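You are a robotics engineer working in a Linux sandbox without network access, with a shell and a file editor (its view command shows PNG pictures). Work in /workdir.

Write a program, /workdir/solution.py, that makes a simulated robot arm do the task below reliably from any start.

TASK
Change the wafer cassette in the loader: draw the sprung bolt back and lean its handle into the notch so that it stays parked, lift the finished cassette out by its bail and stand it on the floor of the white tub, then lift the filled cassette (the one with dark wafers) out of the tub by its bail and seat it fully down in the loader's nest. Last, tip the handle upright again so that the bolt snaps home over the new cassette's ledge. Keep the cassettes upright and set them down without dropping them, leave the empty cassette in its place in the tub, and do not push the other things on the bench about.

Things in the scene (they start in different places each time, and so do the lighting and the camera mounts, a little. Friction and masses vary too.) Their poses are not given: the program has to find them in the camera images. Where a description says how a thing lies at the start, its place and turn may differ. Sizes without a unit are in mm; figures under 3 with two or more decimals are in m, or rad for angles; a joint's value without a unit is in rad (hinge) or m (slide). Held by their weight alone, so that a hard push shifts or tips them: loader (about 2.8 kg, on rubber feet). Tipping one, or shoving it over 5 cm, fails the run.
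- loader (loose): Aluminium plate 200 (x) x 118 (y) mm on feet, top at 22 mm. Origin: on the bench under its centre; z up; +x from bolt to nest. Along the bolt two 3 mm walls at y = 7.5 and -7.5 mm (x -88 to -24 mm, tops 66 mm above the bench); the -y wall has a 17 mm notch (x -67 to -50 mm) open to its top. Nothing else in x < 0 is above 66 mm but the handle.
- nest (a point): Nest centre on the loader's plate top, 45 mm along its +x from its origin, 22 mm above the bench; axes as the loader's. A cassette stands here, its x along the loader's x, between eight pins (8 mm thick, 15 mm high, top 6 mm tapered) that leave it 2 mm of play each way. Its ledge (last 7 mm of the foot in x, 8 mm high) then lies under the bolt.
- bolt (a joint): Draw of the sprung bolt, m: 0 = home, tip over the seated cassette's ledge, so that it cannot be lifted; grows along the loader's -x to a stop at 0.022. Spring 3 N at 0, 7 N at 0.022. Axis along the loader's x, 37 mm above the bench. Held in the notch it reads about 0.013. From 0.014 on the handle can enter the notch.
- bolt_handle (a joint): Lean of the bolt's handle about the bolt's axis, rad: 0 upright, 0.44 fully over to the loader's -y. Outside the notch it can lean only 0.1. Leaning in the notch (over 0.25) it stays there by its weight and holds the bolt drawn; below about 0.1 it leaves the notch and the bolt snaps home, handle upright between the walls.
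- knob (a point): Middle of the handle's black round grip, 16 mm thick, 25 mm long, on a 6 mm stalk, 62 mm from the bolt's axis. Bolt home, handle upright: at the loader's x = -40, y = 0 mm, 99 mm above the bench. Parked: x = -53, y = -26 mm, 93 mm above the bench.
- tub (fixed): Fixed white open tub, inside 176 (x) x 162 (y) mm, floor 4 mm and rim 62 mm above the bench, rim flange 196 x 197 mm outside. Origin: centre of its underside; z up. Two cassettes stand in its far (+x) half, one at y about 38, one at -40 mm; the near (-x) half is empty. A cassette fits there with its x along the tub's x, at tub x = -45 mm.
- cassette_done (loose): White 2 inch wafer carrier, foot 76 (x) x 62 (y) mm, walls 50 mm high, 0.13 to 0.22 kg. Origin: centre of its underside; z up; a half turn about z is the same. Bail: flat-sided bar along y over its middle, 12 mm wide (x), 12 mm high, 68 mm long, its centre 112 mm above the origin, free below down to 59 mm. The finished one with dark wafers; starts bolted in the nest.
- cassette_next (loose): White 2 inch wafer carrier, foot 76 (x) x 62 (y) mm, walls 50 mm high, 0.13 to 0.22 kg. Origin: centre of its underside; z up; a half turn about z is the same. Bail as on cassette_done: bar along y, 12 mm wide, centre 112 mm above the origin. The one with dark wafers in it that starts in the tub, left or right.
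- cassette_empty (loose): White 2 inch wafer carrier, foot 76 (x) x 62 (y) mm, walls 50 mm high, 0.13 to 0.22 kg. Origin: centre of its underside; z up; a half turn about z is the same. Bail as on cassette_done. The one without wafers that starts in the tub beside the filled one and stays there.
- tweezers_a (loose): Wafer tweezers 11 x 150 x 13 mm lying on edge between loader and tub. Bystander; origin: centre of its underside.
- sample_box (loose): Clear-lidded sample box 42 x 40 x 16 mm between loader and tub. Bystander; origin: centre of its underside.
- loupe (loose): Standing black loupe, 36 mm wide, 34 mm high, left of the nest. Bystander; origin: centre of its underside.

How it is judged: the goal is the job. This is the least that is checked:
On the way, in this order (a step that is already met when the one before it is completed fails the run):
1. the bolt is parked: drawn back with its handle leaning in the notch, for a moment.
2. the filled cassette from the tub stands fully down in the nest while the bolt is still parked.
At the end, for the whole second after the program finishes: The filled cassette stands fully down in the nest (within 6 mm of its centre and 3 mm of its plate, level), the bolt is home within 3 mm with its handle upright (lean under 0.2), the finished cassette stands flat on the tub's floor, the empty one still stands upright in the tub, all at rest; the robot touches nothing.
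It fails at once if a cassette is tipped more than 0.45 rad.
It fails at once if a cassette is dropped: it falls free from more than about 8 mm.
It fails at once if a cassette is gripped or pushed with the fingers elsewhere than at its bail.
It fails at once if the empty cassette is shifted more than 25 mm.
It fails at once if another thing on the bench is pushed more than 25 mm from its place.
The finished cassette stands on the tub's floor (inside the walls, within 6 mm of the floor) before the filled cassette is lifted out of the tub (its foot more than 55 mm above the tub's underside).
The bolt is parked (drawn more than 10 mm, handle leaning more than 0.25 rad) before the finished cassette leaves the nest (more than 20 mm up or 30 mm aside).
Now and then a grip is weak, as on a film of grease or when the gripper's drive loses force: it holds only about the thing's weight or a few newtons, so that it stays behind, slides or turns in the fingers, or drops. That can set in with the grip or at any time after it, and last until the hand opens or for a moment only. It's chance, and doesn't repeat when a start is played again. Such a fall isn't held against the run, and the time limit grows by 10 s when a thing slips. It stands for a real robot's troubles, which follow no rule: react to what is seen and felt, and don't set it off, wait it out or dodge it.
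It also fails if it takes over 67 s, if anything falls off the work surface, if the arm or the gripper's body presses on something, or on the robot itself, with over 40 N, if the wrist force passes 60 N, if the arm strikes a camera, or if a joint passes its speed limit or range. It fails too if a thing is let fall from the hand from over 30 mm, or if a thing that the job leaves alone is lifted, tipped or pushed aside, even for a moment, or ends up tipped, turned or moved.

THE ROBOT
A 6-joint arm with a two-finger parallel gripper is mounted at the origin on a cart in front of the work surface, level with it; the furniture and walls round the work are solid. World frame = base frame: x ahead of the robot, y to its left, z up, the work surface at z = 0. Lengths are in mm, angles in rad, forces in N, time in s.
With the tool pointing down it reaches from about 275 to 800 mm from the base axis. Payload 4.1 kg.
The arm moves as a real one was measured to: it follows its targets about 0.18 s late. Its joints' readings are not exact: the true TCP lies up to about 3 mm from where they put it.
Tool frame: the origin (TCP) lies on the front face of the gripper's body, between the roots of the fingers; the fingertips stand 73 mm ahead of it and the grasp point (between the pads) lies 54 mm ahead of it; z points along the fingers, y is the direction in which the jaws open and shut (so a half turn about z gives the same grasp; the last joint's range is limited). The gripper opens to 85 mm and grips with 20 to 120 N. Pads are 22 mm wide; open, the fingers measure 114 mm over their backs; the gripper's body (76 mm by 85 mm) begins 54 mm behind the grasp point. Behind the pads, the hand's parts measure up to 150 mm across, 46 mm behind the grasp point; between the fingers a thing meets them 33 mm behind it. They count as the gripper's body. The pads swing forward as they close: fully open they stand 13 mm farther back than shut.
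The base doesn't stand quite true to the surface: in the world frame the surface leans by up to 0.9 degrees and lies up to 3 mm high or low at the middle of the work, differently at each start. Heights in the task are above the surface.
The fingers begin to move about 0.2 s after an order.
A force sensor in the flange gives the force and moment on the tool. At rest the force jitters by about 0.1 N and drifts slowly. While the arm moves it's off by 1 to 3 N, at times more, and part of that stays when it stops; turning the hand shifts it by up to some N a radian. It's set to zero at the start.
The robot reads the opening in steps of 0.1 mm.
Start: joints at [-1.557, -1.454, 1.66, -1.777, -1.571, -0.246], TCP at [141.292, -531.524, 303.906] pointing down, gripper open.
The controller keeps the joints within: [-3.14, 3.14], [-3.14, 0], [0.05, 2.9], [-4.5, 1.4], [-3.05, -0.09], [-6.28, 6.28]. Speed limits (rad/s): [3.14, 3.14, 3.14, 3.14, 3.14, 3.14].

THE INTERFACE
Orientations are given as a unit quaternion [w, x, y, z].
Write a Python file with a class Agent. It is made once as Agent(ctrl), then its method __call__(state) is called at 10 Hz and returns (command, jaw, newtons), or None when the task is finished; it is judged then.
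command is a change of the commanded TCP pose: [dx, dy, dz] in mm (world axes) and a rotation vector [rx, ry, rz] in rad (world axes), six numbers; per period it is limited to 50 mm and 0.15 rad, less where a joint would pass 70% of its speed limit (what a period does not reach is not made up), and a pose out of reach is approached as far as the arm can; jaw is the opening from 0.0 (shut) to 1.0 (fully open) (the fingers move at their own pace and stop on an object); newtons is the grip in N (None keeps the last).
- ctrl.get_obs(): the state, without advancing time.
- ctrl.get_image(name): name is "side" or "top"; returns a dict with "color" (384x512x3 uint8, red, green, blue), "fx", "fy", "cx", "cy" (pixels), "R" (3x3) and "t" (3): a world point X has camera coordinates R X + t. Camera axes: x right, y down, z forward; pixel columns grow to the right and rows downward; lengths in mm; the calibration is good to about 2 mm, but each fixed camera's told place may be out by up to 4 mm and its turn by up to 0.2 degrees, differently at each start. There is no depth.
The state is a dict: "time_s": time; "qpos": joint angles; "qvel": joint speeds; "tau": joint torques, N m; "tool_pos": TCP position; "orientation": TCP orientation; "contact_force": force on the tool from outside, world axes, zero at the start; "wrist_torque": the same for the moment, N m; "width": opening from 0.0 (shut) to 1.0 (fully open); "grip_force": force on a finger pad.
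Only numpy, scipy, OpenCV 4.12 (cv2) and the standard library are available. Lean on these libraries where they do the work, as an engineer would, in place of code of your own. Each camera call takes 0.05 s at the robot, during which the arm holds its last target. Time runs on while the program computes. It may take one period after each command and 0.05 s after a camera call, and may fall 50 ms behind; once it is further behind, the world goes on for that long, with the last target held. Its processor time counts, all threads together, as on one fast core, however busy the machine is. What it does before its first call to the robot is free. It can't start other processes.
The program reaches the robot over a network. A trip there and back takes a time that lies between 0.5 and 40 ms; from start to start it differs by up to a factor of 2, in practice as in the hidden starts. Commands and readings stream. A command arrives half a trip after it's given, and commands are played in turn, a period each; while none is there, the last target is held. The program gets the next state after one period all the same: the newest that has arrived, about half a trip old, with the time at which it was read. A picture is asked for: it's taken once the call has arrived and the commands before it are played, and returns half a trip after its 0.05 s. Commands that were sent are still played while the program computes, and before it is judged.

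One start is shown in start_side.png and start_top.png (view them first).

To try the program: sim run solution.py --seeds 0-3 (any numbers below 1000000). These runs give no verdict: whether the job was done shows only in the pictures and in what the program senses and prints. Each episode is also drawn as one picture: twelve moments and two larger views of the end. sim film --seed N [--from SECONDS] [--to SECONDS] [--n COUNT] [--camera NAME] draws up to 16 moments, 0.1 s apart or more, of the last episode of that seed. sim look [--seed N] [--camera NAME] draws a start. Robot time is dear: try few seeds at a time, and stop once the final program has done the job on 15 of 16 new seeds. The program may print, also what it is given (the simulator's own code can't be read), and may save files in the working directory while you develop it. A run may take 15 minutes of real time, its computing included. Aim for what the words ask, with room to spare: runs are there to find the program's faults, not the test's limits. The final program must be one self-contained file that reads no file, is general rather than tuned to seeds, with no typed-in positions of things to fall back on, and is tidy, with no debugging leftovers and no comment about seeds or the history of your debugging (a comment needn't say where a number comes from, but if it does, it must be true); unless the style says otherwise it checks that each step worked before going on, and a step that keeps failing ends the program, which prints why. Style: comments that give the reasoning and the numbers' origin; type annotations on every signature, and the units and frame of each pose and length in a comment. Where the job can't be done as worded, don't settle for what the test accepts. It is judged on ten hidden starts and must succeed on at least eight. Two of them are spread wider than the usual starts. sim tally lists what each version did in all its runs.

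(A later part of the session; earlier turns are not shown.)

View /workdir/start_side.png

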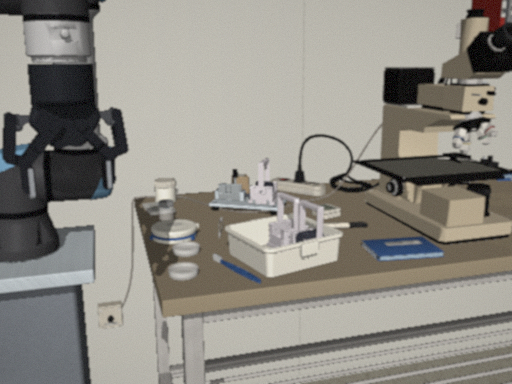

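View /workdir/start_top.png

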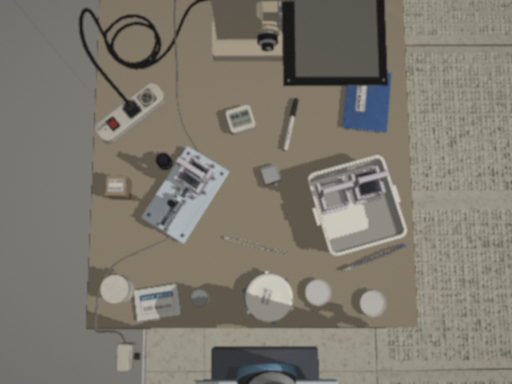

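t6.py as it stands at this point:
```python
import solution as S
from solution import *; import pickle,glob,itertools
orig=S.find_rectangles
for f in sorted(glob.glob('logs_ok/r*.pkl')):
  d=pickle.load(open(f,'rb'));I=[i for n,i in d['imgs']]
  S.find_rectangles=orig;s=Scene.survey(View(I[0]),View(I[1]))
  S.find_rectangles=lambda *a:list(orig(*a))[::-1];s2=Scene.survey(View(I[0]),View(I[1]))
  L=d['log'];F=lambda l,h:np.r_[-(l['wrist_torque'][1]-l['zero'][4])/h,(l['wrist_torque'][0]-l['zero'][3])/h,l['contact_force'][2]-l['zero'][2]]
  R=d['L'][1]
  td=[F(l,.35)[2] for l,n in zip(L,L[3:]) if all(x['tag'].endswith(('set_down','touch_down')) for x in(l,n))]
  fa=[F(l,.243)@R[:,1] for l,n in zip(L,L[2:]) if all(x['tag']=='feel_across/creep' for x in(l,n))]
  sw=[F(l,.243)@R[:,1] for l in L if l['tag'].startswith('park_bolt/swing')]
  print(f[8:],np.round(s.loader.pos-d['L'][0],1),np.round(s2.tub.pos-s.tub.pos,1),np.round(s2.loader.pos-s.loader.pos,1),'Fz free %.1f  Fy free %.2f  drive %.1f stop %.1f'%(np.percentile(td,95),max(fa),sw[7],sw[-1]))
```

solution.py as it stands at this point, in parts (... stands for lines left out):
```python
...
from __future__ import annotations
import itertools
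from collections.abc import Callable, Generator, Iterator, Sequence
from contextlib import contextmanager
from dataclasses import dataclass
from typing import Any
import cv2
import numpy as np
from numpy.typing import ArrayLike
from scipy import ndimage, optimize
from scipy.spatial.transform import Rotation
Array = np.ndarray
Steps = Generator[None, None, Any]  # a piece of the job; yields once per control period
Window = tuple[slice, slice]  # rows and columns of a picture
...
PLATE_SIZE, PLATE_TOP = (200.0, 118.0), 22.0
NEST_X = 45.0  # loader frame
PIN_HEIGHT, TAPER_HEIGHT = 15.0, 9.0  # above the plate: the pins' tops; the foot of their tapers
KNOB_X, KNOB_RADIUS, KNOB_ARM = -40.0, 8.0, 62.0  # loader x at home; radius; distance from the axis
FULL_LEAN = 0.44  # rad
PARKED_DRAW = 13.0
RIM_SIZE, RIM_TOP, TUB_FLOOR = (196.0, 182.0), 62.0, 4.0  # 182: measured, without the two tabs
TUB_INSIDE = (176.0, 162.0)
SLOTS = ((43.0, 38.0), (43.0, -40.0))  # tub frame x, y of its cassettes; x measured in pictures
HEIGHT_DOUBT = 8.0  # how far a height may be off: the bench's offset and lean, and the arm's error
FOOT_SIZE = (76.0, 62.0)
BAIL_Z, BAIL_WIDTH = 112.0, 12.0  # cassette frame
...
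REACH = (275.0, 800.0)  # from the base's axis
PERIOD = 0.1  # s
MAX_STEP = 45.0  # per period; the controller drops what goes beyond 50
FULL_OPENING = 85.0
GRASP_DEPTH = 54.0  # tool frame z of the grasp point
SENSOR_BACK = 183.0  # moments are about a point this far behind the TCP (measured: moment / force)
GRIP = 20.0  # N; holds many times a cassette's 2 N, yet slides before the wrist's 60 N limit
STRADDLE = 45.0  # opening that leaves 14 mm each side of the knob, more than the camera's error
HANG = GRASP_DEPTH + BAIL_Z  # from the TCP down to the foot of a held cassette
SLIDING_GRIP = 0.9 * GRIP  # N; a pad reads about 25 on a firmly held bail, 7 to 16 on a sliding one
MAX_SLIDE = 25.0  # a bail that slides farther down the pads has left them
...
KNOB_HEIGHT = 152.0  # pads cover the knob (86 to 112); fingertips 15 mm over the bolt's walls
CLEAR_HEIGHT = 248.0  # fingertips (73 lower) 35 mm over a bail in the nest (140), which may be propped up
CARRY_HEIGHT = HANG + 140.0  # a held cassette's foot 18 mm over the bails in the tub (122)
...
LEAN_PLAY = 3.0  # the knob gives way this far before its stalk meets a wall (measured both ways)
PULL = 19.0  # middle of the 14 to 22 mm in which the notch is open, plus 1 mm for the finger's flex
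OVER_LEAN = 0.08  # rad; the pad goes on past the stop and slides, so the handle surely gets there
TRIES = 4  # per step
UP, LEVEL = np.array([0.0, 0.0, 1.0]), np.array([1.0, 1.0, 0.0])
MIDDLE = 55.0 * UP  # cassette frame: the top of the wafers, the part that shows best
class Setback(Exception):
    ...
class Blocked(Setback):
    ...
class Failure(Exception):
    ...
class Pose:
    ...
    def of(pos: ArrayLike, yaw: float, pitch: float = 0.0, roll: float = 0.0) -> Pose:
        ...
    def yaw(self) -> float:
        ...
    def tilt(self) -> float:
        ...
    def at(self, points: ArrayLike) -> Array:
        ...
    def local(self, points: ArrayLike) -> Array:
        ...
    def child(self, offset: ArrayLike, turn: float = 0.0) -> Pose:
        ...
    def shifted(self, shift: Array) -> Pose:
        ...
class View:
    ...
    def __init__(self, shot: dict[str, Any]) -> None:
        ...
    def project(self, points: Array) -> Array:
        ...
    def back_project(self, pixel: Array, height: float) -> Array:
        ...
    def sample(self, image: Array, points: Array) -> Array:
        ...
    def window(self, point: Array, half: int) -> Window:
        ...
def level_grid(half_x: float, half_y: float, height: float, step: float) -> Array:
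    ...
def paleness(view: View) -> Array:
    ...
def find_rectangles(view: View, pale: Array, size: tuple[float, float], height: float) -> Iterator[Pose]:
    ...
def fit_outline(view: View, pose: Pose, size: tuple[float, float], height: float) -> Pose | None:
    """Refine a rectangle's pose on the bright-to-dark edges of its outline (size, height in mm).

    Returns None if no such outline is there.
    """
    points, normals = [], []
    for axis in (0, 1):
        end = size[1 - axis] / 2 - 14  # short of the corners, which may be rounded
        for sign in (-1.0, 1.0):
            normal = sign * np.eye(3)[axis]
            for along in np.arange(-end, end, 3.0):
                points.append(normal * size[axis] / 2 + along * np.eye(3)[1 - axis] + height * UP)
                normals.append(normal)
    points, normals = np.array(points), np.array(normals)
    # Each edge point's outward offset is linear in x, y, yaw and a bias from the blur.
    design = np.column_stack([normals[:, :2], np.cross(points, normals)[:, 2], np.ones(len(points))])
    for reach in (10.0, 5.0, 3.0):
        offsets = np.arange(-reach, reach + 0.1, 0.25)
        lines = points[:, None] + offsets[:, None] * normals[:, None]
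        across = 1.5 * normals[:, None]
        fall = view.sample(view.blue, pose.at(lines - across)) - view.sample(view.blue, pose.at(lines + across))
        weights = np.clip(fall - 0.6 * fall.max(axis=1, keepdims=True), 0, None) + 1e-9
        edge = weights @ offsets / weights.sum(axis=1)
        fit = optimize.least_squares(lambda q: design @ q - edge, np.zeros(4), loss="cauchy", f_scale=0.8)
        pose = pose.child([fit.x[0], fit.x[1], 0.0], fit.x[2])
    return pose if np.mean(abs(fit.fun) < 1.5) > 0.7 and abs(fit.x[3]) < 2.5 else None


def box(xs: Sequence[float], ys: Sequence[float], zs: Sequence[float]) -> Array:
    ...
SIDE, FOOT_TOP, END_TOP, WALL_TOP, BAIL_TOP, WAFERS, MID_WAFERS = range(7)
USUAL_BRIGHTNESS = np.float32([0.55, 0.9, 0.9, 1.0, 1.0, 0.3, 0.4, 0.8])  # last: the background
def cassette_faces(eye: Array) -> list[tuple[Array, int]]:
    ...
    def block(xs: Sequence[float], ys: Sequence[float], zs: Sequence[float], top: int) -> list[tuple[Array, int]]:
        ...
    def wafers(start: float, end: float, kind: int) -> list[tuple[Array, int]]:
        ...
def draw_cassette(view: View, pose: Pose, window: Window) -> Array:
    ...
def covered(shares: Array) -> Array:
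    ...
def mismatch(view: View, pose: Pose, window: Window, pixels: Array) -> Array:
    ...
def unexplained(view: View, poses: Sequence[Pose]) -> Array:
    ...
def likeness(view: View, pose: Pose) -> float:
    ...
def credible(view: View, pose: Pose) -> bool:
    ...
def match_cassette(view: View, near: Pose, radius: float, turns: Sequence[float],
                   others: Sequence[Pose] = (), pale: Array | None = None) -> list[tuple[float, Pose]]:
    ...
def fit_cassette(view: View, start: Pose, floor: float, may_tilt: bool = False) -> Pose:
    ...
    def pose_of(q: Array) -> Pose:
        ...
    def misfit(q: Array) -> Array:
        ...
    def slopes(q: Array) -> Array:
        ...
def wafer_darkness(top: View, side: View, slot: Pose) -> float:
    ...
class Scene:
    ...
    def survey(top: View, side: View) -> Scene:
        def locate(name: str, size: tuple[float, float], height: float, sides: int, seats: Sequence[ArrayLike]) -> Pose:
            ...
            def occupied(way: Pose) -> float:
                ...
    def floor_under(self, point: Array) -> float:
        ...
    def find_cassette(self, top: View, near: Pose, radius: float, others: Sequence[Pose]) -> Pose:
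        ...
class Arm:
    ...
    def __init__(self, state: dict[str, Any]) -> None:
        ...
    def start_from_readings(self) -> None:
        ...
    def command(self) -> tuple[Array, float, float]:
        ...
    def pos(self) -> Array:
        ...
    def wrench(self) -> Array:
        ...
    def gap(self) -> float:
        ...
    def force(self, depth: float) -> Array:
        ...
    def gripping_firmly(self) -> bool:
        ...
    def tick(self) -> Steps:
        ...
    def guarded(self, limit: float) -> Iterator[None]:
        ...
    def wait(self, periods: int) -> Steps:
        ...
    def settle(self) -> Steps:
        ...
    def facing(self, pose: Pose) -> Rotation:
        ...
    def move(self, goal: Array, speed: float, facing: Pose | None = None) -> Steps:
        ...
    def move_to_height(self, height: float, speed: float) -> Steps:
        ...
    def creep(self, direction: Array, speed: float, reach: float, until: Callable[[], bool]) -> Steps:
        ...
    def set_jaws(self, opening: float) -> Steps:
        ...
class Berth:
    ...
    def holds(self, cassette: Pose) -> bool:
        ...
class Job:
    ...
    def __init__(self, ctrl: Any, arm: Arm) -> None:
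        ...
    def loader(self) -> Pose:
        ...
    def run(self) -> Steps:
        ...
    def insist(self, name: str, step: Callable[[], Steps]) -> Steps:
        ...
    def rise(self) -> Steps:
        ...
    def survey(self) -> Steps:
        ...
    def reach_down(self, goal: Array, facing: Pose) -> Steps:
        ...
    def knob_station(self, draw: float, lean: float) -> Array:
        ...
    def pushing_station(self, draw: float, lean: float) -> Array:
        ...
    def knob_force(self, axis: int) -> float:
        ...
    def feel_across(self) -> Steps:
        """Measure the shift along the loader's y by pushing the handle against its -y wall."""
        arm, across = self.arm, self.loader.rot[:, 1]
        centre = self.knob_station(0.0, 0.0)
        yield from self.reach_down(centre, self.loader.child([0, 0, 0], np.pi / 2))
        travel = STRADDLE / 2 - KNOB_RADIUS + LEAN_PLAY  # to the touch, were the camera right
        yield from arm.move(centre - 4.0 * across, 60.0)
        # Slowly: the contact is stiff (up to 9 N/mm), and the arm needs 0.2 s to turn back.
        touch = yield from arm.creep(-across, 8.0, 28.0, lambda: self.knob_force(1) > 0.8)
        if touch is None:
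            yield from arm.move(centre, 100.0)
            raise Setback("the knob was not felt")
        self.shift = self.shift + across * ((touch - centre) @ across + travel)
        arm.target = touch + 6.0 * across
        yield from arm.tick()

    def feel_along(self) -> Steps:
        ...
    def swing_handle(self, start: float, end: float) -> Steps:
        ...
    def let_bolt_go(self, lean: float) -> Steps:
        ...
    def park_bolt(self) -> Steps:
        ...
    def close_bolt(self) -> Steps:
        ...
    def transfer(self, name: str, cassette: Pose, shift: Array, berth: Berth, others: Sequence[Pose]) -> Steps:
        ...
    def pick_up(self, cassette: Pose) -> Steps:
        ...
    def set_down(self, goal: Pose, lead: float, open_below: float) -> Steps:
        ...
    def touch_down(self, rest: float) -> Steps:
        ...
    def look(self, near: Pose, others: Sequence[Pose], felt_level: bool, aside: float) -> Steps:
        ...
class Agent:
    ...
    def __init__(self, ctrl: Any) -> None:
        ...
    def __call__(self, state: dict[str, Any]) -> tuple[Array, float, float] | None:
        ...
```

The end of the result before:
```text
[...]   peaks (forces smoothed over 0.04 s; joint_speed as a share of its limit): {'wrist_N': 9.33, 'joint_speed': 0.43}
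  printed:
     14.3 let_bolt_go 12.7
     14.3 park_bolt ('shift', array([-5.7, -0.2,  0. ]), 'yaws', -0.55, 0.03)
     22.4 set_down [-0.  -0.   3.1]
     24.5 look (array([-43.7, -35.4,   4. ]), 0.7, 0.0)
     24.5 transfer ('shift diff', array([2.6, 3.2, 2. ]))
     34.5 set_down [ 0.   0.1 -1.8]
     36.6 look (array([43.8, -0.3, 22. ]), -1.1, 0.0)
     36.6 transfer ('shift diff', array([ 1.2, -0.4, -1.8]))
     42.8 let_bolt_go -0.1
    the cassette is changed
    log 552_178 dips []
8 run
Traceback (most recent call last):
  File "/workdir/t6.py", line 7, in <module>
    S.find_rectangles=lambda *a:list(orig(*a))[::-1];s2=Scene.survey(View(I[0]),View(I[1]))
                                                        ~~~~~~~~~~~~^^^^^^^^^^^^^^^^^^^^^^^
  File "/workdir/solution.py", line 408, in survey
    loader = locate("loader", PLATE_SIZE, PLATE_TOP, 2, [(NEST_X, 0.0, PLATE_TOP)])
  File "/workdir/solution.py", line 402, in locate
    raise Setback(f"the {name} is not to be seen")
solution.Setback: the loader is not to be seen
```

```bash
cd /workdir; for f in logs/r*.pkl; do [ -e logs_ok/$(basename $f) ] || cp $f logs_ok/; done; cat > t6.py <<'E'
import solution as S
from solution import *; import pickle,glob,itertools
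ls=optimize.least_squares;last=[0]
def spy(*a,**k): last[0]=ls(*a,**k); return last[0]
optimize.least_squares=spy
for f in sorted(glob.glob('logs_ok/r*.pkl')):
  d=pickle.load(open(f,'rb'));I=[i for n,i in d['imgs']]
  top=View(I[0]);s=Scene.survey(top,View(I[1]));o=[]
  for k,r in enumerate(find_rectangles(top,paleness(top),RIM_SIZE,62)):
    w=s.tub if k==0 else r
    fit_outline(top,w,RIM_SIZE,62);o.append('%.2f/%.1f'%(np.mean(abs(last[0].fun)<1.5),last[0].x[3]))
  fit_outline(top,s.loader,PLATE_SIZE,22);o.append('L %.2f/%.1f'%(np.mean(abs(last[0].fun)<1.5),last[0].x[3]))
  L=d['log'];F=lambda l,h:np.r_[-(l['wrist_torque'][1]-l['zero'][4])/h,(l['wrist_torque'][0]-l['zero'][3])/h,l['contact_force'][2]-l['zero'][2]]
  R=d['L'][1]
  td=[F(l,.35)[2] for l,n in zip(L,L[4:]) if all(x['tag'].endswith(('set_down','touch_down')) for x in(l,n))]
  fa=[F(l,.243)@R[:,1] for l,n in zip(L,L[2:]) if all(x['tag']=='feel_across/creep' for x in(l,n))]
  sw=[F(l,.243)@R[:,1] for l in L if l['tag'].startswith('park_bolt/swing')]
  print(f[8:],*o,'Fz free %.1f  Fy free %.2f  drive %.1f stop %.1f'%(np.percentile(td,95),max(fa),sw[7],sw[-1]))
E
python3 t6.py
```

```text
r491_162.pkl 0.89/0.6 0.79/-1.1 0.58/-1.6 L 1.00/-0.5 Fz free 0.5  Fy free 0.25  drive 1.7 stop 6.1
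r498_126.pkl 0.94/0.1 0.82/-1.1 0.64/0.9 L 0.99/-0.4 Fz free 0.6  Fy free 0.07  drive 1.6 stop 6.1
r500_245.pkl 0.94/-0.0 0.73/-0.9 0.55/0.9 L 0.98/-0.3 Fz free 0.6  Fy free 0.08  drive 1.2 stop 4.9
r503_157.pkl 0.91/-0.0 0.76/-1.0 0.50/-0.5 L 1.00/-0.3 Fz free 0.7  Fy free 0.18  drive 1.6 stop 6.0
r503_214.pkl 0.93/-0.1 0.81/-0.8 0.64/-0.2 L 0.96/-0.5 Fz free 11.7  Fy free 0.18  drive 1.4 stop 5.0
r505_218.pkl 0.89/0.2 0.79/-1.4 0.55/-1.0 L 0.97/-0.7 Fz free 0.9  Fy free 0.11  drive 1.3 stop 5.1
r508_167.pkl 0.92/0.7 0.82/-1.0 0.67/0.0 L 0.99/-0.6 Fz free 0.6  Fy free 0.07  drive 0.9 stop 4.9
r514_198.pkl 0.91/-0.4 0.80/-1.2 0.66/0.3 L 0.96/-0.6 Fz free 0.4  Fy free 0.05  drive 1.6 stop 6.2
r517_207.pkl 0.89/0.4 0.72/-0.7 0.76/0.1 L 0.98/-0.3 Fz free 0.5  Fy free 0.18  drive 1.3 stop 5.4
r521_155.pkl 0.90/0.8 0.82/-0.6 0.55/0.5 L 0.99/0.1 Fz free 0.4  Fy free 0.17  drive 1.4 stop 5.4
r527_142.pkl 0.91/-0.0 0.78/-1.2 0.60/-0.4 L 0.99/-0.7 Fz free 0.4  Fy free 0.19  drive 1.4 stop 4.2
r533_134.pkl 0.89/0.1 0.77/-0.8 0.72/-0.8 L 0.98/-0.3 Fz free 0.8  Fy free 0.15  drive 1.3 stop 5.3
r535_175.pkl 0.92/0.5 0.74/-1.1 0.39/-0.4 L 0.95/-0.5 Fz free 0.6  Fy free 0.05  drive 1.3 stop 4.3
r535_200.pkl 0.88/-0.1 0.75/-0.9 0.69/0.7 L 0.96/-0.4 Fz free 0.6  Fy free 0.11  drive 1.6 stop 6.1
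r538_205.pkl 0.89/-0.4 0.80/-0.9 0.68/0.5 L 0.97/-0.6 Fz free 1.0  Fy free 0.51  drive 1.7 stop 5.5
r545_150.pkl 0.95/0.2 0.75/-0.8 0.64/1.4 L 0.99/-0.3 Fz free 7.1  Fy free 0.26  drive 1.3 stop 5.2
r551_183.pkl 0.90/-0.0 0.75/-1.0 0.69/-0.4 L 0.96/-0.5 Fz free 1.1  Fy free 0.12  drive 1.6 stop 5.2
r552_178.pkl 0.91/0.9 0.87/-0.4 0.57/-0.4 L 0.99/0.2 Fz free 0.5  Fy free 0.02  drive 1.4 stop 5.3
r552_193.pkl 0.88/0.1 0.81/-1.0 0.68/-0.1 L 1.00/-0.1 Fz free 0.7  Fy free 0.13  drive 1.9 stop 6.1
r565_127.pkl 0.90/0.0 0.76/-0.9 0.75/-0.8 L 0.96/-0.1 Fz free 0.8  Fy free 0.18  drive 1.7 stop 6.3
r567_177.pkl 0.93/0.1 0.77/-1.2 0.49/-0.6 L 0.98/-0.5 Fz free 0.8  Fy free 0.06  drive 1.0 stop 4.4
r574_161.pkl 0.94/0.1 0.78/-1.3 0.56/-0.4 L 0.97/-0.6 Fz free 0.7  Fy free 0.18  drive 1.2 stop 5.2
r578_142.pkl 0.90/0.0 0.75/-1.1 0.63/-1.0 L 0.97/-0.4 Fz free 0.6  Fy free 0.09  drive 1.2 stop 4.9
```

```bash
cd /workdir; python3 - <<'E'
s=open('solution.py').read()
def rep(x,y,n=1):
    global s
    assert s.count(x)==n,(x,s.count(x))
    s=s.replace(x,y)
rep('''    return pose if np.mean(abs(fit.fun) < 1.5) > 0.7 and abs(fit.x[3]) < 2.5 else None
''','''    on_edge = (abs(fit.fun) < 1.5) & (fall.max(axis=1) > 0.25 * np.percentile(fall.max(axis=1), 75))
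    return pose if on_edge.mean() > 0.6 and abs(fit.x[3]) < 2.5 else None
''')
rep("self.knob_force(1) > 0.8","self.knob_force(1) > 1.0")
open('solution.py','w').write(s)
open('soltmp.py','w').write(s.replace("    return pose if on_edge","    print('%.2f'%on_edge.mean(),end=' ')\n    return pose if on_edge"))
E
cat > t6.py <<'E'
from soltmp import *; import pickle,glob
for f in sorted(glob.glob('logs_ok/r*.pkl')):
  d=pickle.load(open(f,'rb'));I=[i for n,i in d['imgs']]
  top=View(I[0]);s=Scene.survey(top,View(I[1]));print('|',end=' ')
  for r in list(find_rectangles(top,paleness(top),RIM_SIZE,62))[1:]: fit_outline(top,r,RIM_SIZE,62)
  print()
E
python3 t6.py; rm soltmp.py; sed -n '1,135p' solution.py; sed -n '795,900p' solution.py; awk 'length>120' solution.py
```

```text
0.88 0.99 | 0.57 0.28 
0.89 0.99 | 0.58 0.43 
0.88 0.98 | 0.56 0.20 
0.88 0.99 | 0.57 0.24 
0.89 0.94 | 0.56 0.40 
0.88 0.96 | 0.56 0.24 
0.88 0.99 | 0.58 0.40 
0.89 0.94 | 0.56 0.38 
0.89 0.98 | 0.56 0.43 
0.88 0.99 | 0.58 0.29 
0.88 0.99 | 0.58 0.23 
0.88 0.98 | 0.58 0.57 
0.88 0.95 | 0.57 0.12 
0.88 0.95 | 0.58 0.39 
0.89 0.96 | 0.54 0.38 
0.88 0.98 | 0.58 0.39 
0.89 0.95 | 0.59 0.36 
0.88 0.99 | 0.58 0.24 
0.88 0.99 | 0.57 0.42 
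0.85 0.93 | 0.53 0.53 
0.88 0.97 | 0.58 0.13 
0.89 0.96 | 0.56 0.20 
0.89 0.96 | 0.58 0.31 
"""Change the wafer cassette in the loader.

The top camera finds the loader, the tub and the cassettes by fitting their known shapes. The
camera and the arm may disagree by about 10 mm while the nest has 2 mm of play, so the disagreement
is measured: at the loader by touching the bolt's knob, at the tub by looking at the cassette that
the arm has just stood there. The job is one generator that yields once per control period.

Lengths are in mm, angles in rad, forces in N, times in s. Frames:
  seen   the world frame as the top camera reports it, with the bench at z = 0
  robot  the world frame as the arm's joint readings report it (robot = seen + a measured shift)
  loader, tub, cassette, tool   as in the task's description
"""
from __future__ import annotations

import itertools
from collections.abc import Callable, Generator, Iterator, Sequence
from contextlib import contextmanager
from dataclasses import dataclass
from typing import Any

import cv2
import numpy as np
from numpy.typing import ArrayLike
from scipy import ndimage, optimize
from scipy.spatial.transform import Rotation

Array = np.ndarray
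Steps = Generator[None, None, Any]  # a piece of the job; yields once per control period
Window = tuple[slice, slice]  # rows and columns of a picture

# ---- The scene, from the task's description (mm; heights above the bench unless stated) ----
PLATE_SIZE, PLATE_TOP = (200.0, 118.0), 22.0
NEST_X = 45.0  # loader frame
PIN_HEIGHT, TAPER_HEIGHT = 15.0, 9.0  # above the plate: the pins' tops; the foot of their tapers
KNOB_X, KNOB_RADIUS, KNOB_ARM = -40.0, 8.0, 62.0  # loader x at home; radius; distance from the axis
FULL_LEAN = 0.44  # rad
PARKED_DRAW = 13.0
RIM_SIZE, RIM_TOP, TUB_FLOOR = (196.0, 182.0), 62.0, 4.0  # 182: measured, without the two tabs
TUB_INSIDE = (176.0, 162.0)
SLOTS = ((43.0, 38.0), (43.0, -40.0))  # tub frame x, y of its cassettes; x measured in pictures
HEIGHT_DOUBT = 8.0  # how far a height may be off: the bench's offset and lean, and the arm's error
FOOT_SIZE = (76.0, 62.0)
BAIL_Z, BAIL_WIDTH = 112.0, 12.0  # cassette frame

# ---- The hand ----
REACH = (275.0, 800.0)  # from the base's axis
PERIOD = 0.1  # s
MAX_STEP = 45.0  # per period; the controller drops what goes beyond 50
FULL_OPENING = 85.0
GRASP_DEPTH = 54.0  # tool frame z of the grasp point
SENSOR_BACK = 183.0  # moments are about a point this far behind the TCP (measured: moment / force)
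GRIP = 20.0  # N; holds many times a cassette's 2 N, yet slides before the wrist's 60 N limit
STRADDLE = 45.0  # opening that leaves 14 mm each side of the knob, more than the camera's error
HANG = GRASP_DEPTH + BAIL_Z  # from the TCP down to the foot of a held cassette
SLIDING_GRIP = 0.9 * GRIP  # N; a pad reads about 25 on a firmly held bail, 7 to 16 on a sliding one
MAX_SLIDE = 25.0  # a bail that slides farther down the pads has left them

# ---- Working heights of the TCP above the bench ----
KNOB_HEIGHT = 152.0  # pads cover the knob (86 to 112); fingertips 15 mm over the bolt's walls
CLEAR_HEIGHT = 248.0  # fingertips (73 lower) 35 mm over a bail in the nest (140), which may be propped up
CARRY_HEIGHT = HANG + 140.0  # a held cassette's foot 18 mm over the bails in the tub (122)

# ---- Working the handle with one pad ----
LEAN_PLAY = 3.0  # the knob gives way this far before its stalk meets a wall (measured both ways)
PULL = 19.0  # middle of the 14 to 22 mm in which the notch is open, plus 1 mm for the finger's flex
OVER_LEAN = 0.08  # rad; the pad goes on past the stop and slides, so the handle surely gets there

TRIES = 4  # per step
UP, LEVEL = np.array([0.0, 0.0, 1.0]), np.array([1.0, 1.0, 0.0])
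MIDDLE = 55.0 * UP  # cassette frame: the top of the wafers, the part that shows best


class Setback(Exception):
    """A step did not work; it may be tried again."""


class Blocked(Setback):
    """A move was broken off because of what was felt."""


class Failure(Exception):
    """The job cannot go on."""


@dataclass(frozen=True)
class Pose:
    """A thing's origin (mm) and axes (the columns of rot), in the seen or the robot frame."""

    pos: Array
    rot: Array

    @staticmethod
    def of(pos: ArrayLike, yaw: float, pitch: float = 0.0, roll: float = 0.0) -> Pose:
        return Pose(np.array(pos, float), Rotation.from_euler("ZYX", [yaw, pitch, roll]).as_matrix())

    @property
    def yaw(self) -> float:
        return float(np.arctan2(self.rot[1, 0], self.rot[0, 0]))

    @property
    def tilt(self) -> float:
        return float(np.arccos(min(self.rot[2, 2], 1.0)))

    def at(self, points: ArrayLike) -> Array:
        """Points (mm) of the thing's own frame, in the outer frame."""
        return np.asarray(points, float) @ self.rot.T + self.pos

    def local(self, points: ArrayLike) -> Array:
        """Points (mm) of the outer frame, in the thing's own frame."""
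        return (np.asarray(points, float) - self.pos) @ self.rot

    def child(self, offset: ArrayLike, turn: float = 0.0) -> Pose:
        """The level pose at an offset (mm, own frame), turned about z."""
        return Pose.of(self.at(offset), self.yaw + turn)

    def shifted(self, shift: Array) -> Pose:
        """The same pose moved by shift (mm, outer frame)."""
        return Pose(self.pos + shift, self.rot)


# =================================================================================================
# Vision. All poses here are in the seen frame.
# =================================================================================================
class View:
    """One picture with its calibration."""

    def __init__(self, shot: dict[str, Any]) -> None:
        self.rgb = shot["color"].astype(np.float32)
        self.grey = self.rgb.mean(axis=2)
        self.blue = self.rgb[..., 2].copy()  # parts the pale things best from the tan bench
        lens = np.array([[shot["fx"], 0, shot["cx"]], [0, shot["fy"], shot["cy"]], [0, 0, 1]])
        rot, shift = np.asarray(shot["R"]), np.asarray(shot["t"])
        self.matrix = lens @ np.column_stack([rot, shift])
        self.eye = -rot.T @ shift

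                change = np.zeros(3) if foot is None else foot - cassette.pos - self.shift
                return cassette, self.shift + np.clip(change, (-6, -6, -6), (6, 6, 2))
            print(f"the {name} cassette is not in its place")
            if np.linalg.norm(self.scene.tub.local(cassette.pos)[:2]) > 120.0:
                shift = self.shift
        raise Failure(f"moving the {name} cassette failed {TRIES} times")

    def pick_up(self, cassette: Pose) -> Steps:
        """Grip a cassette (robot frame) by its bail and lift it to carrying height."""
        arm = self.arm
        yield from self.reach_down(cassette.at(HANG * UP), cassette)
        yield from arm.set_jaws(0.0)
        if abs(arm.gap - BAIL_WIDTH) > 4.0:
            raise Setback(f"the jaws shut to {arm.gap:.0f} mm, not on the bail")
        arm.holding = True
        lift = PIN_HEIGHT + 3.0
        try:  # gently at first: a cassette that is caught, or not firmly held, is put back
            with arm.guarded(12.0):
                yield from arm.move(arm.target + lift * UP, 45.0)
            if not arm.gripping_firmly:
                raise Blocked("the grip is giving way")
        except Blocked:
            yield from self.set_down(cassette, lift, np.inf)
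            raise
        yield from arm.move(np.array([*arm.target[:2], CARRY_HEIGHT]), 220.0, cassette.child([0, 0, 0]))
        yield from arm.wait(1)

    def set_down(self, goal: Pose, lead: float, open_below: float) -> Steps:
        """Lower the held cassette until it stands at goal; returns its origin (both robot frame, mm).

        lead and open_below are as in Berth. Whatever is in the way (a pin's taper or top, the tub's
        rim) pushes the cassette towards the free space, so the hand steps that way when stopped.
        """
        arm = self.arm
        rest = goal.pos[2] + HANG  # TCP height when it stands, were the bench true
        try:
            with arm.guarded(10.0):
                yield from arm.move_to_height(min(rest + lead + MAX_SLIDE * arm.slid, arm.target[2]), 170.0)
                yield from arm.settle()
        except Blocked:  # it hangs lower than thought; the hand has backed off
            yield from arm.wait(2)
            yield from arm.settle()
        stop, push = yield from self.touch_down(rest)
        for _ in range(TRIES):
            if stop[2] - rest < open_below:
                break
            yield from arm.move(arm.target + 2.5 * push / np.linalg.norm(push), 30.0)
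            yield from arm.wait(2)
            last_stop, last_push = stop, push
            stop, push = yield from self.touch_down(rest)
            # Pushed back at the same height, it is between the pins and has slid down in the fingers.
            if push @ last_push < 0 and abs(stop[2] - last_stop[2]) < 1.0:
                break
        if stop[2] - rest > MAX_SLIDE + HEIGHT_DOUBT:
            raise Failure("something is under the cassette; it would fall if let go")
        arm.target = stop
        return stop - HANG * UP

    def touch_down(self, rest: float) -> Steps:
        """Sink, yielding to the level force, until the cassette is borne; rest is the expected TCP height (mm).

        Returns the TCP position there (mm, robot frame) and the level force (N), the hand 2 mm back up.
        A weak grip slides instead of pressing, so the search ends below the lowest possible floor.
        """
        arm = self.arm
        while (force := arm.force(HANG))[2] < 3.5 and arm.pos[2] > rest - HEIGHT_DOUBT - 2.0:
            speed = 12.0 if arm.target[2] > rest + 4.0 else 7.0  # mm/s; a touch then peaks near 10 to 15 N
            level = force * LEVEL if np.hypot(*force[:2]) > 0.5 else np.zeros(3)
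            arm.target = arm.target + np.clip(0.15 * level, -0.6, 0.6) - speed * PERIOD * UP
            yield from arm.tick()
        stop = arm.pos
        arm.target = stop + 2.0 * UP  # a step back stops the lagging arm sooner
        yield from arm.tick()
        return stop, (force + arm.force(HANG)) * LEVEL / 2

    def look(self, near: Pose, others: Sequence[Pose], felt_level: bool, aside: float) -> Steps:
        """Find the cassette that was left near a pose (seen frame); returns its pose.

        The hand first leaves the top camera's way: towards the base, and round it by aside (rad).
        """
        arm = self.arm
        yield from self.rise()
        radius = max(np.linalg.norm(near.pos[:2]) - 190.0, REACH[0] + 35.0)
        bearing = np.arctan2(near.pos[1], near.pos[0]) + aside
        yield from arm.move(np.array([radius * np.cos(bearing), radius * np.sin(bearing), CLEAR_HEIGHT]), 400.0)
        yield from arm.wait(2)
        top = View(self.ctrl.get_image("top"))
        if felt_level:
            cassette = fit_cassette(top, match_cassette(top, near, 8.0, [0.0])[0][1], near.pos[2])
            if credible(top, cassette):
                return cassette
        return self.scene.find_cassette(top, near, 130.0, others)


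class Agent:
    """Plays the job, one control period per call."""

    def __init__(self, ctrl: Any) -> None:
        cv2.setNumThreads(1)  # all threads' time counts, and the pictures are small
        self.arm = Arm(ctrl.get_obs())
        self.steps = Job(ctrl, self.arm).run()

    def __call__(self, state: dict[str, Any]) -> tuple[Array, float, float] | None:
        self.arm.state = state
        try:
            next(self.steps)
```

```bash
cd /workdir; python3 - <<'E'
s=open('solution.py').read()
def rep(x,y,n=1):
    global s
    assert s.count(x)==n,(x,s.count(x))
    s=s.replace(x,y)
rep("on_edge.mean() > 0.6 ","on_edge.mean() > 0.63 ")
rep("    on_edge = (abs(fit.fun)","    # Real outlines had over 0.8 of their points on a clear edge, other things under 0.6.\n    on_edge = (abs(fit.fun)")
rep("GRIP = 20.0  # N; holds many times a cassette's 2 N, yet slides before the wrist's 60 N limit","GRIP = 20.0  # N, the least: ample for a cassette's 2 N, and it can still give way at the pins")
rep("CARRY_HEIGHT = HANG + 140.0  # a held cassette's foot 18 mm over the bails in the tub (122)","CARRY_HEIGHT = HANG + MAX_SLIDE + 125.0  # even a slid cassette's foot clears the bails in the tub (122)")
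open('solution.py','w').write(s)
E
wc -l solution.py; sim run solution.py --seeds 100-103
```

```text
908 solution.py
seed 100: ran (43.33 s, 0.21 s of it while the program computed)
  peaks (forces smoothed over 0.04 s; joint_speed as a share of its limit): {'wrist_N': 9.0, 'joint_speed': 0.51}
  printed:
    the cassette is changed
seed 101: ran (43.62 s, 0.2 s of it while the program computed)
  peaks (forces smoothed over 0.04 s; joint_speed as a share of its limit): {'wrist_N': 9.31, 'joint_speed': 0.44}
  printed:
    the cassette is changed
seed 102: ran (44.81 s, 0.19 s of it while the program computed)
  peaks (forces smoothed over 0.04 s; joint_speed as a share of its limit): {'wrist_N': 11.03, 'joint_speed': 0.42}
  printed:
    the cassette is changed
seed 103: ran (44.88 s, 0.16 s of it while the program computed)
  peaks (forces smoothed over 0.04 s; joint_speed as a share of its limit): {'wrist_N': 10.63, 'joint_speed': 0.52}
  printed:
    the cassette is changed
seed 100 drawn, picture: /workdir/pics/film_48_100.png
seed 101 drawn, picture: /workdir/pics/film_48_101.png
seed 102 drawn, picture: /workdir/pics/film_48_102.png
seed 103 drawn, picture: /workdir/pics/film_48_103.png
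4 run
```

```bash
cd /workdir; sim run solution.py --seeds 104-115 | grep -v -e drawn -e printed; cat > mont.py <<'E'
import cv2,glob,numpy as np,sys
def tile(n):
    im=cv2.imread(sorted(glob.glob(f'pics/film_*_{n}.png'))[-1])
    a=im[675+130:675+360,130:510];b=im[675+150:675+350,600+200:600+450]
    a=cv2.resize(a,(496,300),interpolation=cv2.INTER_CUBIC);b=cv2.resize(b,(375,300),interpolation=cv2.INTER_CUBIC)
    t=np.hstack([a,b]);cv2.putText(t,str(n),(4,22),0,.8,(0,255,255),2);return t
for name,s in(('a',100),('b',108)):
    cv2.imwrite(name+'.png',np.vstack([np.hstack([tile(s+2*i),tile(s+2*i+1)]) for i in range(4)]))
E
python3 mont.py
```

View /workdir/a.png

View /workdir/b.png

```text
seed 104: ran (44.46 s, 0.22 s of it while the program computed)
  peaks (forces smoothed over 0.04 s; joint_speed as a share of its limit): {'wrist_N': 11.8, 'joint_speed': 0.57}
    the cassette is changed
seed 105: ran (45.13 s, 0.18 s of it while the program computed)
  peaks (forces smoothed over 0.04 s; joint_speed as a share of its limit): {'wrist_N': 10.28, 'joint_speed': 0.44}
    the cassette is changed
seed 106: ran (44.46 s, 0.23 s of it while the program computed)
  peaks (forces smoothed over 0.04 s; joint_speed as a share of its limit): {'wrist_N': 8.81, 'joint_speed': 0.5}
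    the cassette is changed
seed 107: ran (43.83 s, 0.18 s of it while the program computed)
  peaks (forces smoothed over 0.04 s; joint_speed as a share of its limit): {'wrist_N': 10.19, 'joint_speed': 0.42}
    the cassette is changed
seed 108: ran (45.4 s, 0.17 s of it while the program computed)
  peaks (forces smoothed over 0.04 s; joint_speed as a share of its limit): {'wrist_N': 9.84, 'joint_speed': 0.44}
    the cassette is changed
seed 109: ran (42.58 s, 0.24 s of it while the program computed)
  peaks (forces smoothed over 0.04 s; joint_speed as a share of its limit): {'wrist_N': 12.92, 'joint_speed': 0.44}
    the cassette is changed
seed 110: ran (44.42 s, 0.17 s of it while the program computed)
  peaks (forces smoothed over 0.04 s; joint_speed as a share of its limit): {'wrist_N': 11.19, 'joint_speed': 0.42}
    the cassette is changed
seed 111: ran (43.19 s, 0.17 s of it while the program computed)
  peaks (forces smoothed over 0.04 s; joint_speed as a share of its limit): {'wrist_N': 10.19, 'joint_speed': 0.44}
    the cassette is changed
seed 112: ran (52.35 s, 1.14 s of it while the program computed)
  peaks (forces smoothed over 0.04 s; joint_speed as a share of its limit): {'wrist_N': 11.12, 'joint_speed': 0.44}
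    moving the finished cassette: the grip is giving way
    the finished cassette is not in its place
    the cassette is changed
seed 113: ran (54.88 s, 1.32 s of it while the program computed)
  peaks (forces smoothed over 0.04 s; joint_speed as a share of its limit): {'wrist_N': 9.36, 'joint_speed': 0.42}
    moving the filled cassette: the grip is giving way
    the filled cassette is not in its place
    the cassette is changed
seed 114: ran (43.12 s, 0.17 s of it while the program computed)
  peaks (forces smoothed over 0.04 s; joint_speed as a share of its limit): {'wrist_N': 9.06, 'joint_speed': 0.56}
    the cassette is changed
seed 115: ran (42.85 s, 0.22 s of it while the program computed)
  peaks (forces smoothed over 0.04 s; joint_speed as a share of its limit): {'wrist_N': 12.12, 'joint_speed': 0.54}
    the cassette is changed
12 run
```

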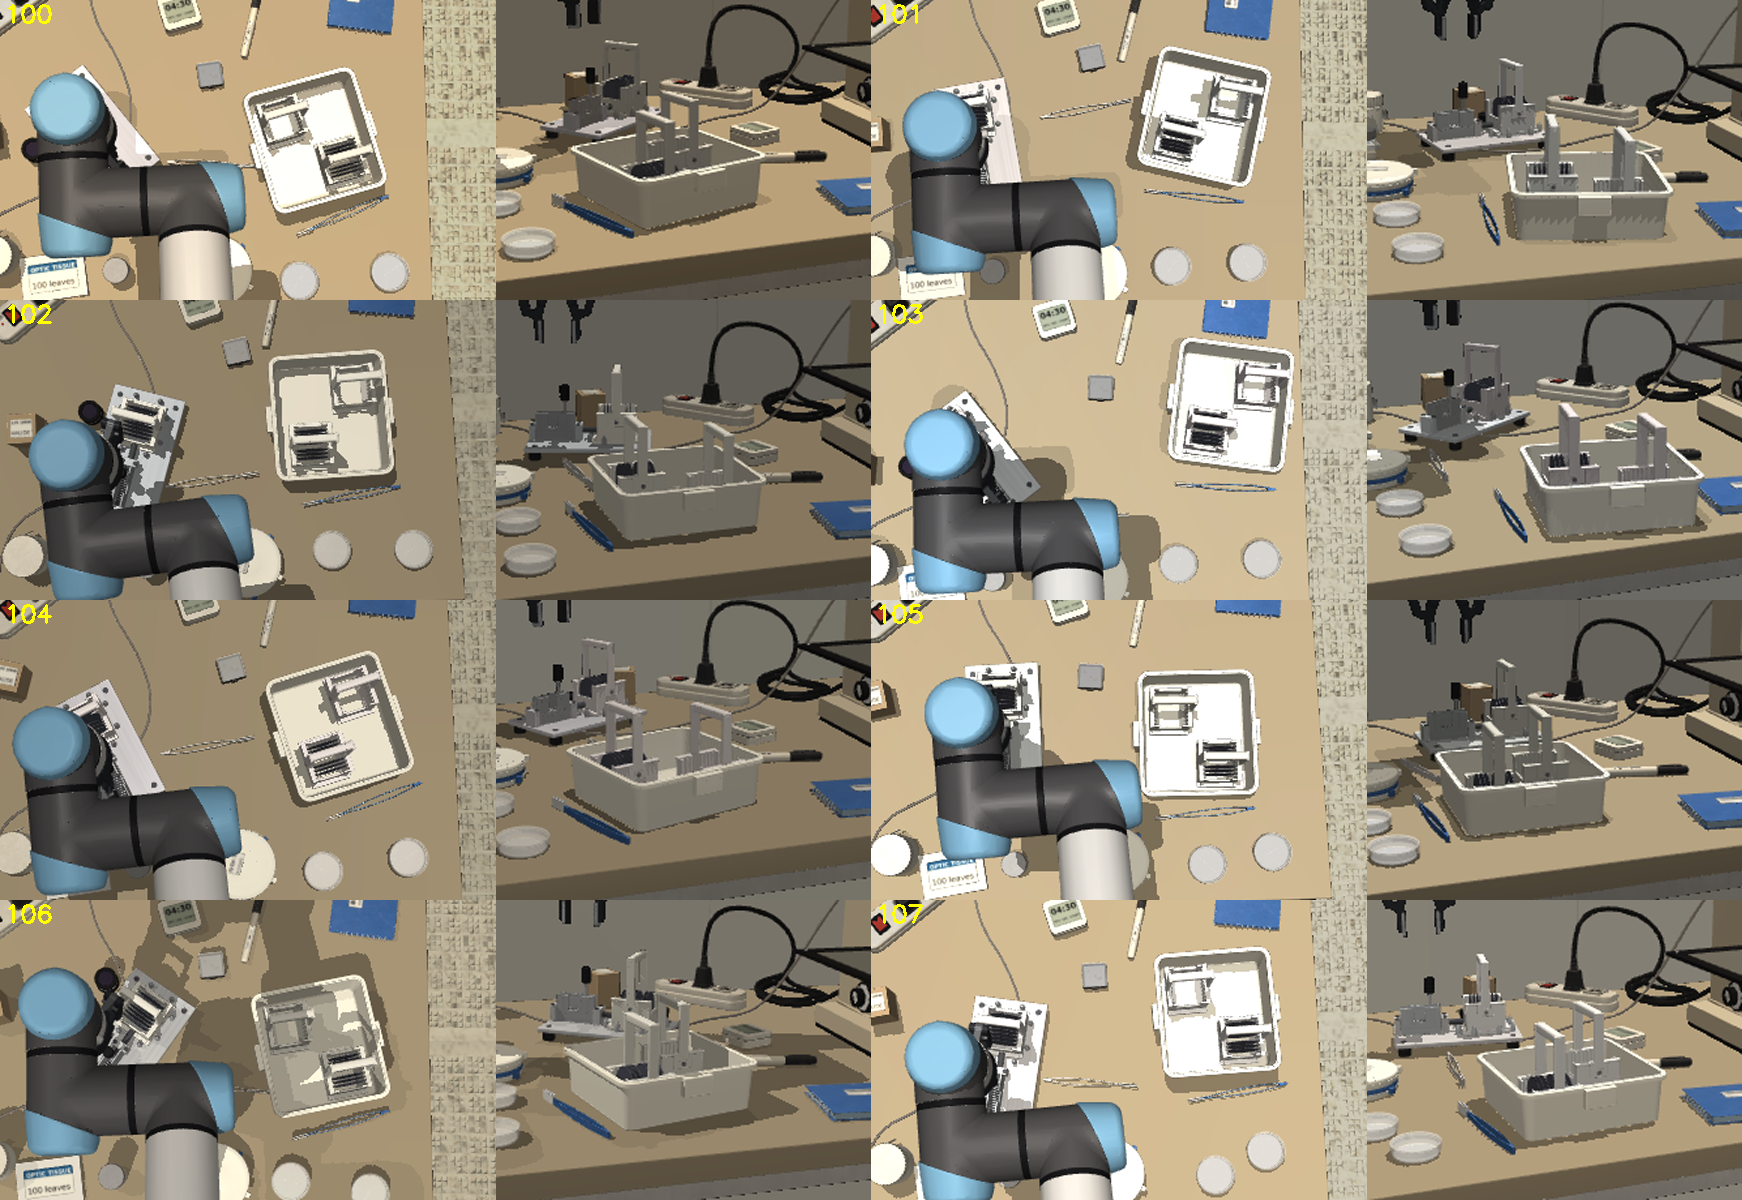

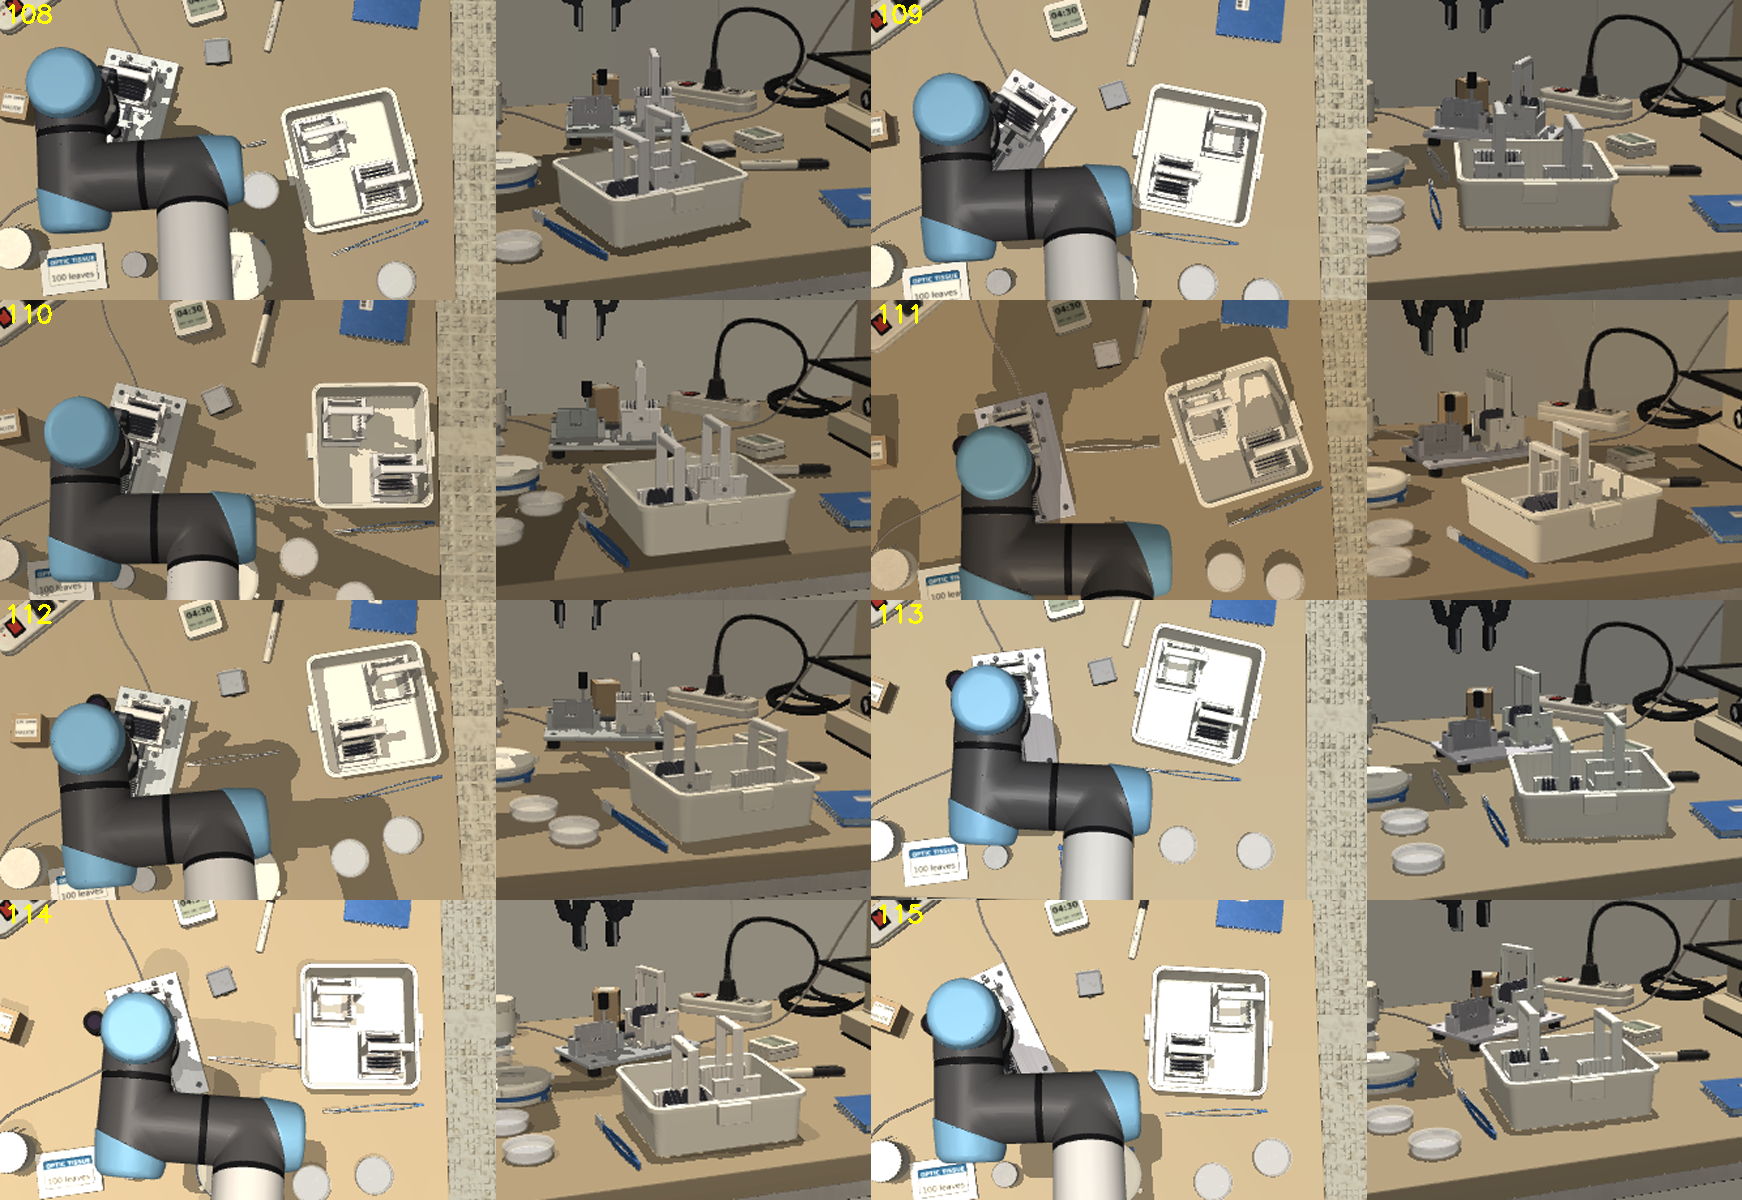

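```bash
cd /workdir; mkdir -p scratch; mv cap.py cas.py dev.py dl.py exp1.py fault.py faults.json mont.py pl.py t[2-6].py tv.py v0.py v1.py vis.py a.png b.png data logs logs_ok scratch/; rm -rf __pycache__; ls; sim tally | tail -30
```

```text
pics
scratch
solution.py
start_side.png
start_top.png
version 1, cap.py: 8 runs, on seeds 0-7; peak wrist force 0 N, highest fall 0 mm, largest shift of a thing to be left alone 0 mm
version 2, exp1.py: 1 runs, on seeds 0; peak wrist force 13 N, highest fall 0 mm, largest shift of a thing to be left alone 0 mm
version 3, dev.py: 7 runs, on seeds 1-7; peak wrist force 18 N, highest fall 0 mm, largest shift of a thing to be left alone 0 mm
version 4, dev.py: 16 runs, on seeds 8-23; peak wrist force 21 N, highest fall 0 mm, largest shift of a thing to be left alone 0 mm
version 5, fault.py: 6 runs, on seeds 1-3,5,7-8; peak wrist force 54 N, highest fall 37 mm, largest shift of a thing to be left alone 43 mm
version 6, fault.py: 6 runs, on seeds 2-7; peak wrist force 16 N, highest fall 94 mm, largest shift of a thing to be left alone 15 mm
version 7, solution.py as it stands: 16 runs, on seeds 100-115; peak wrist force 13 N, highest fall 0 mm, largest shift of a thing to be left alone 0 mm
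```

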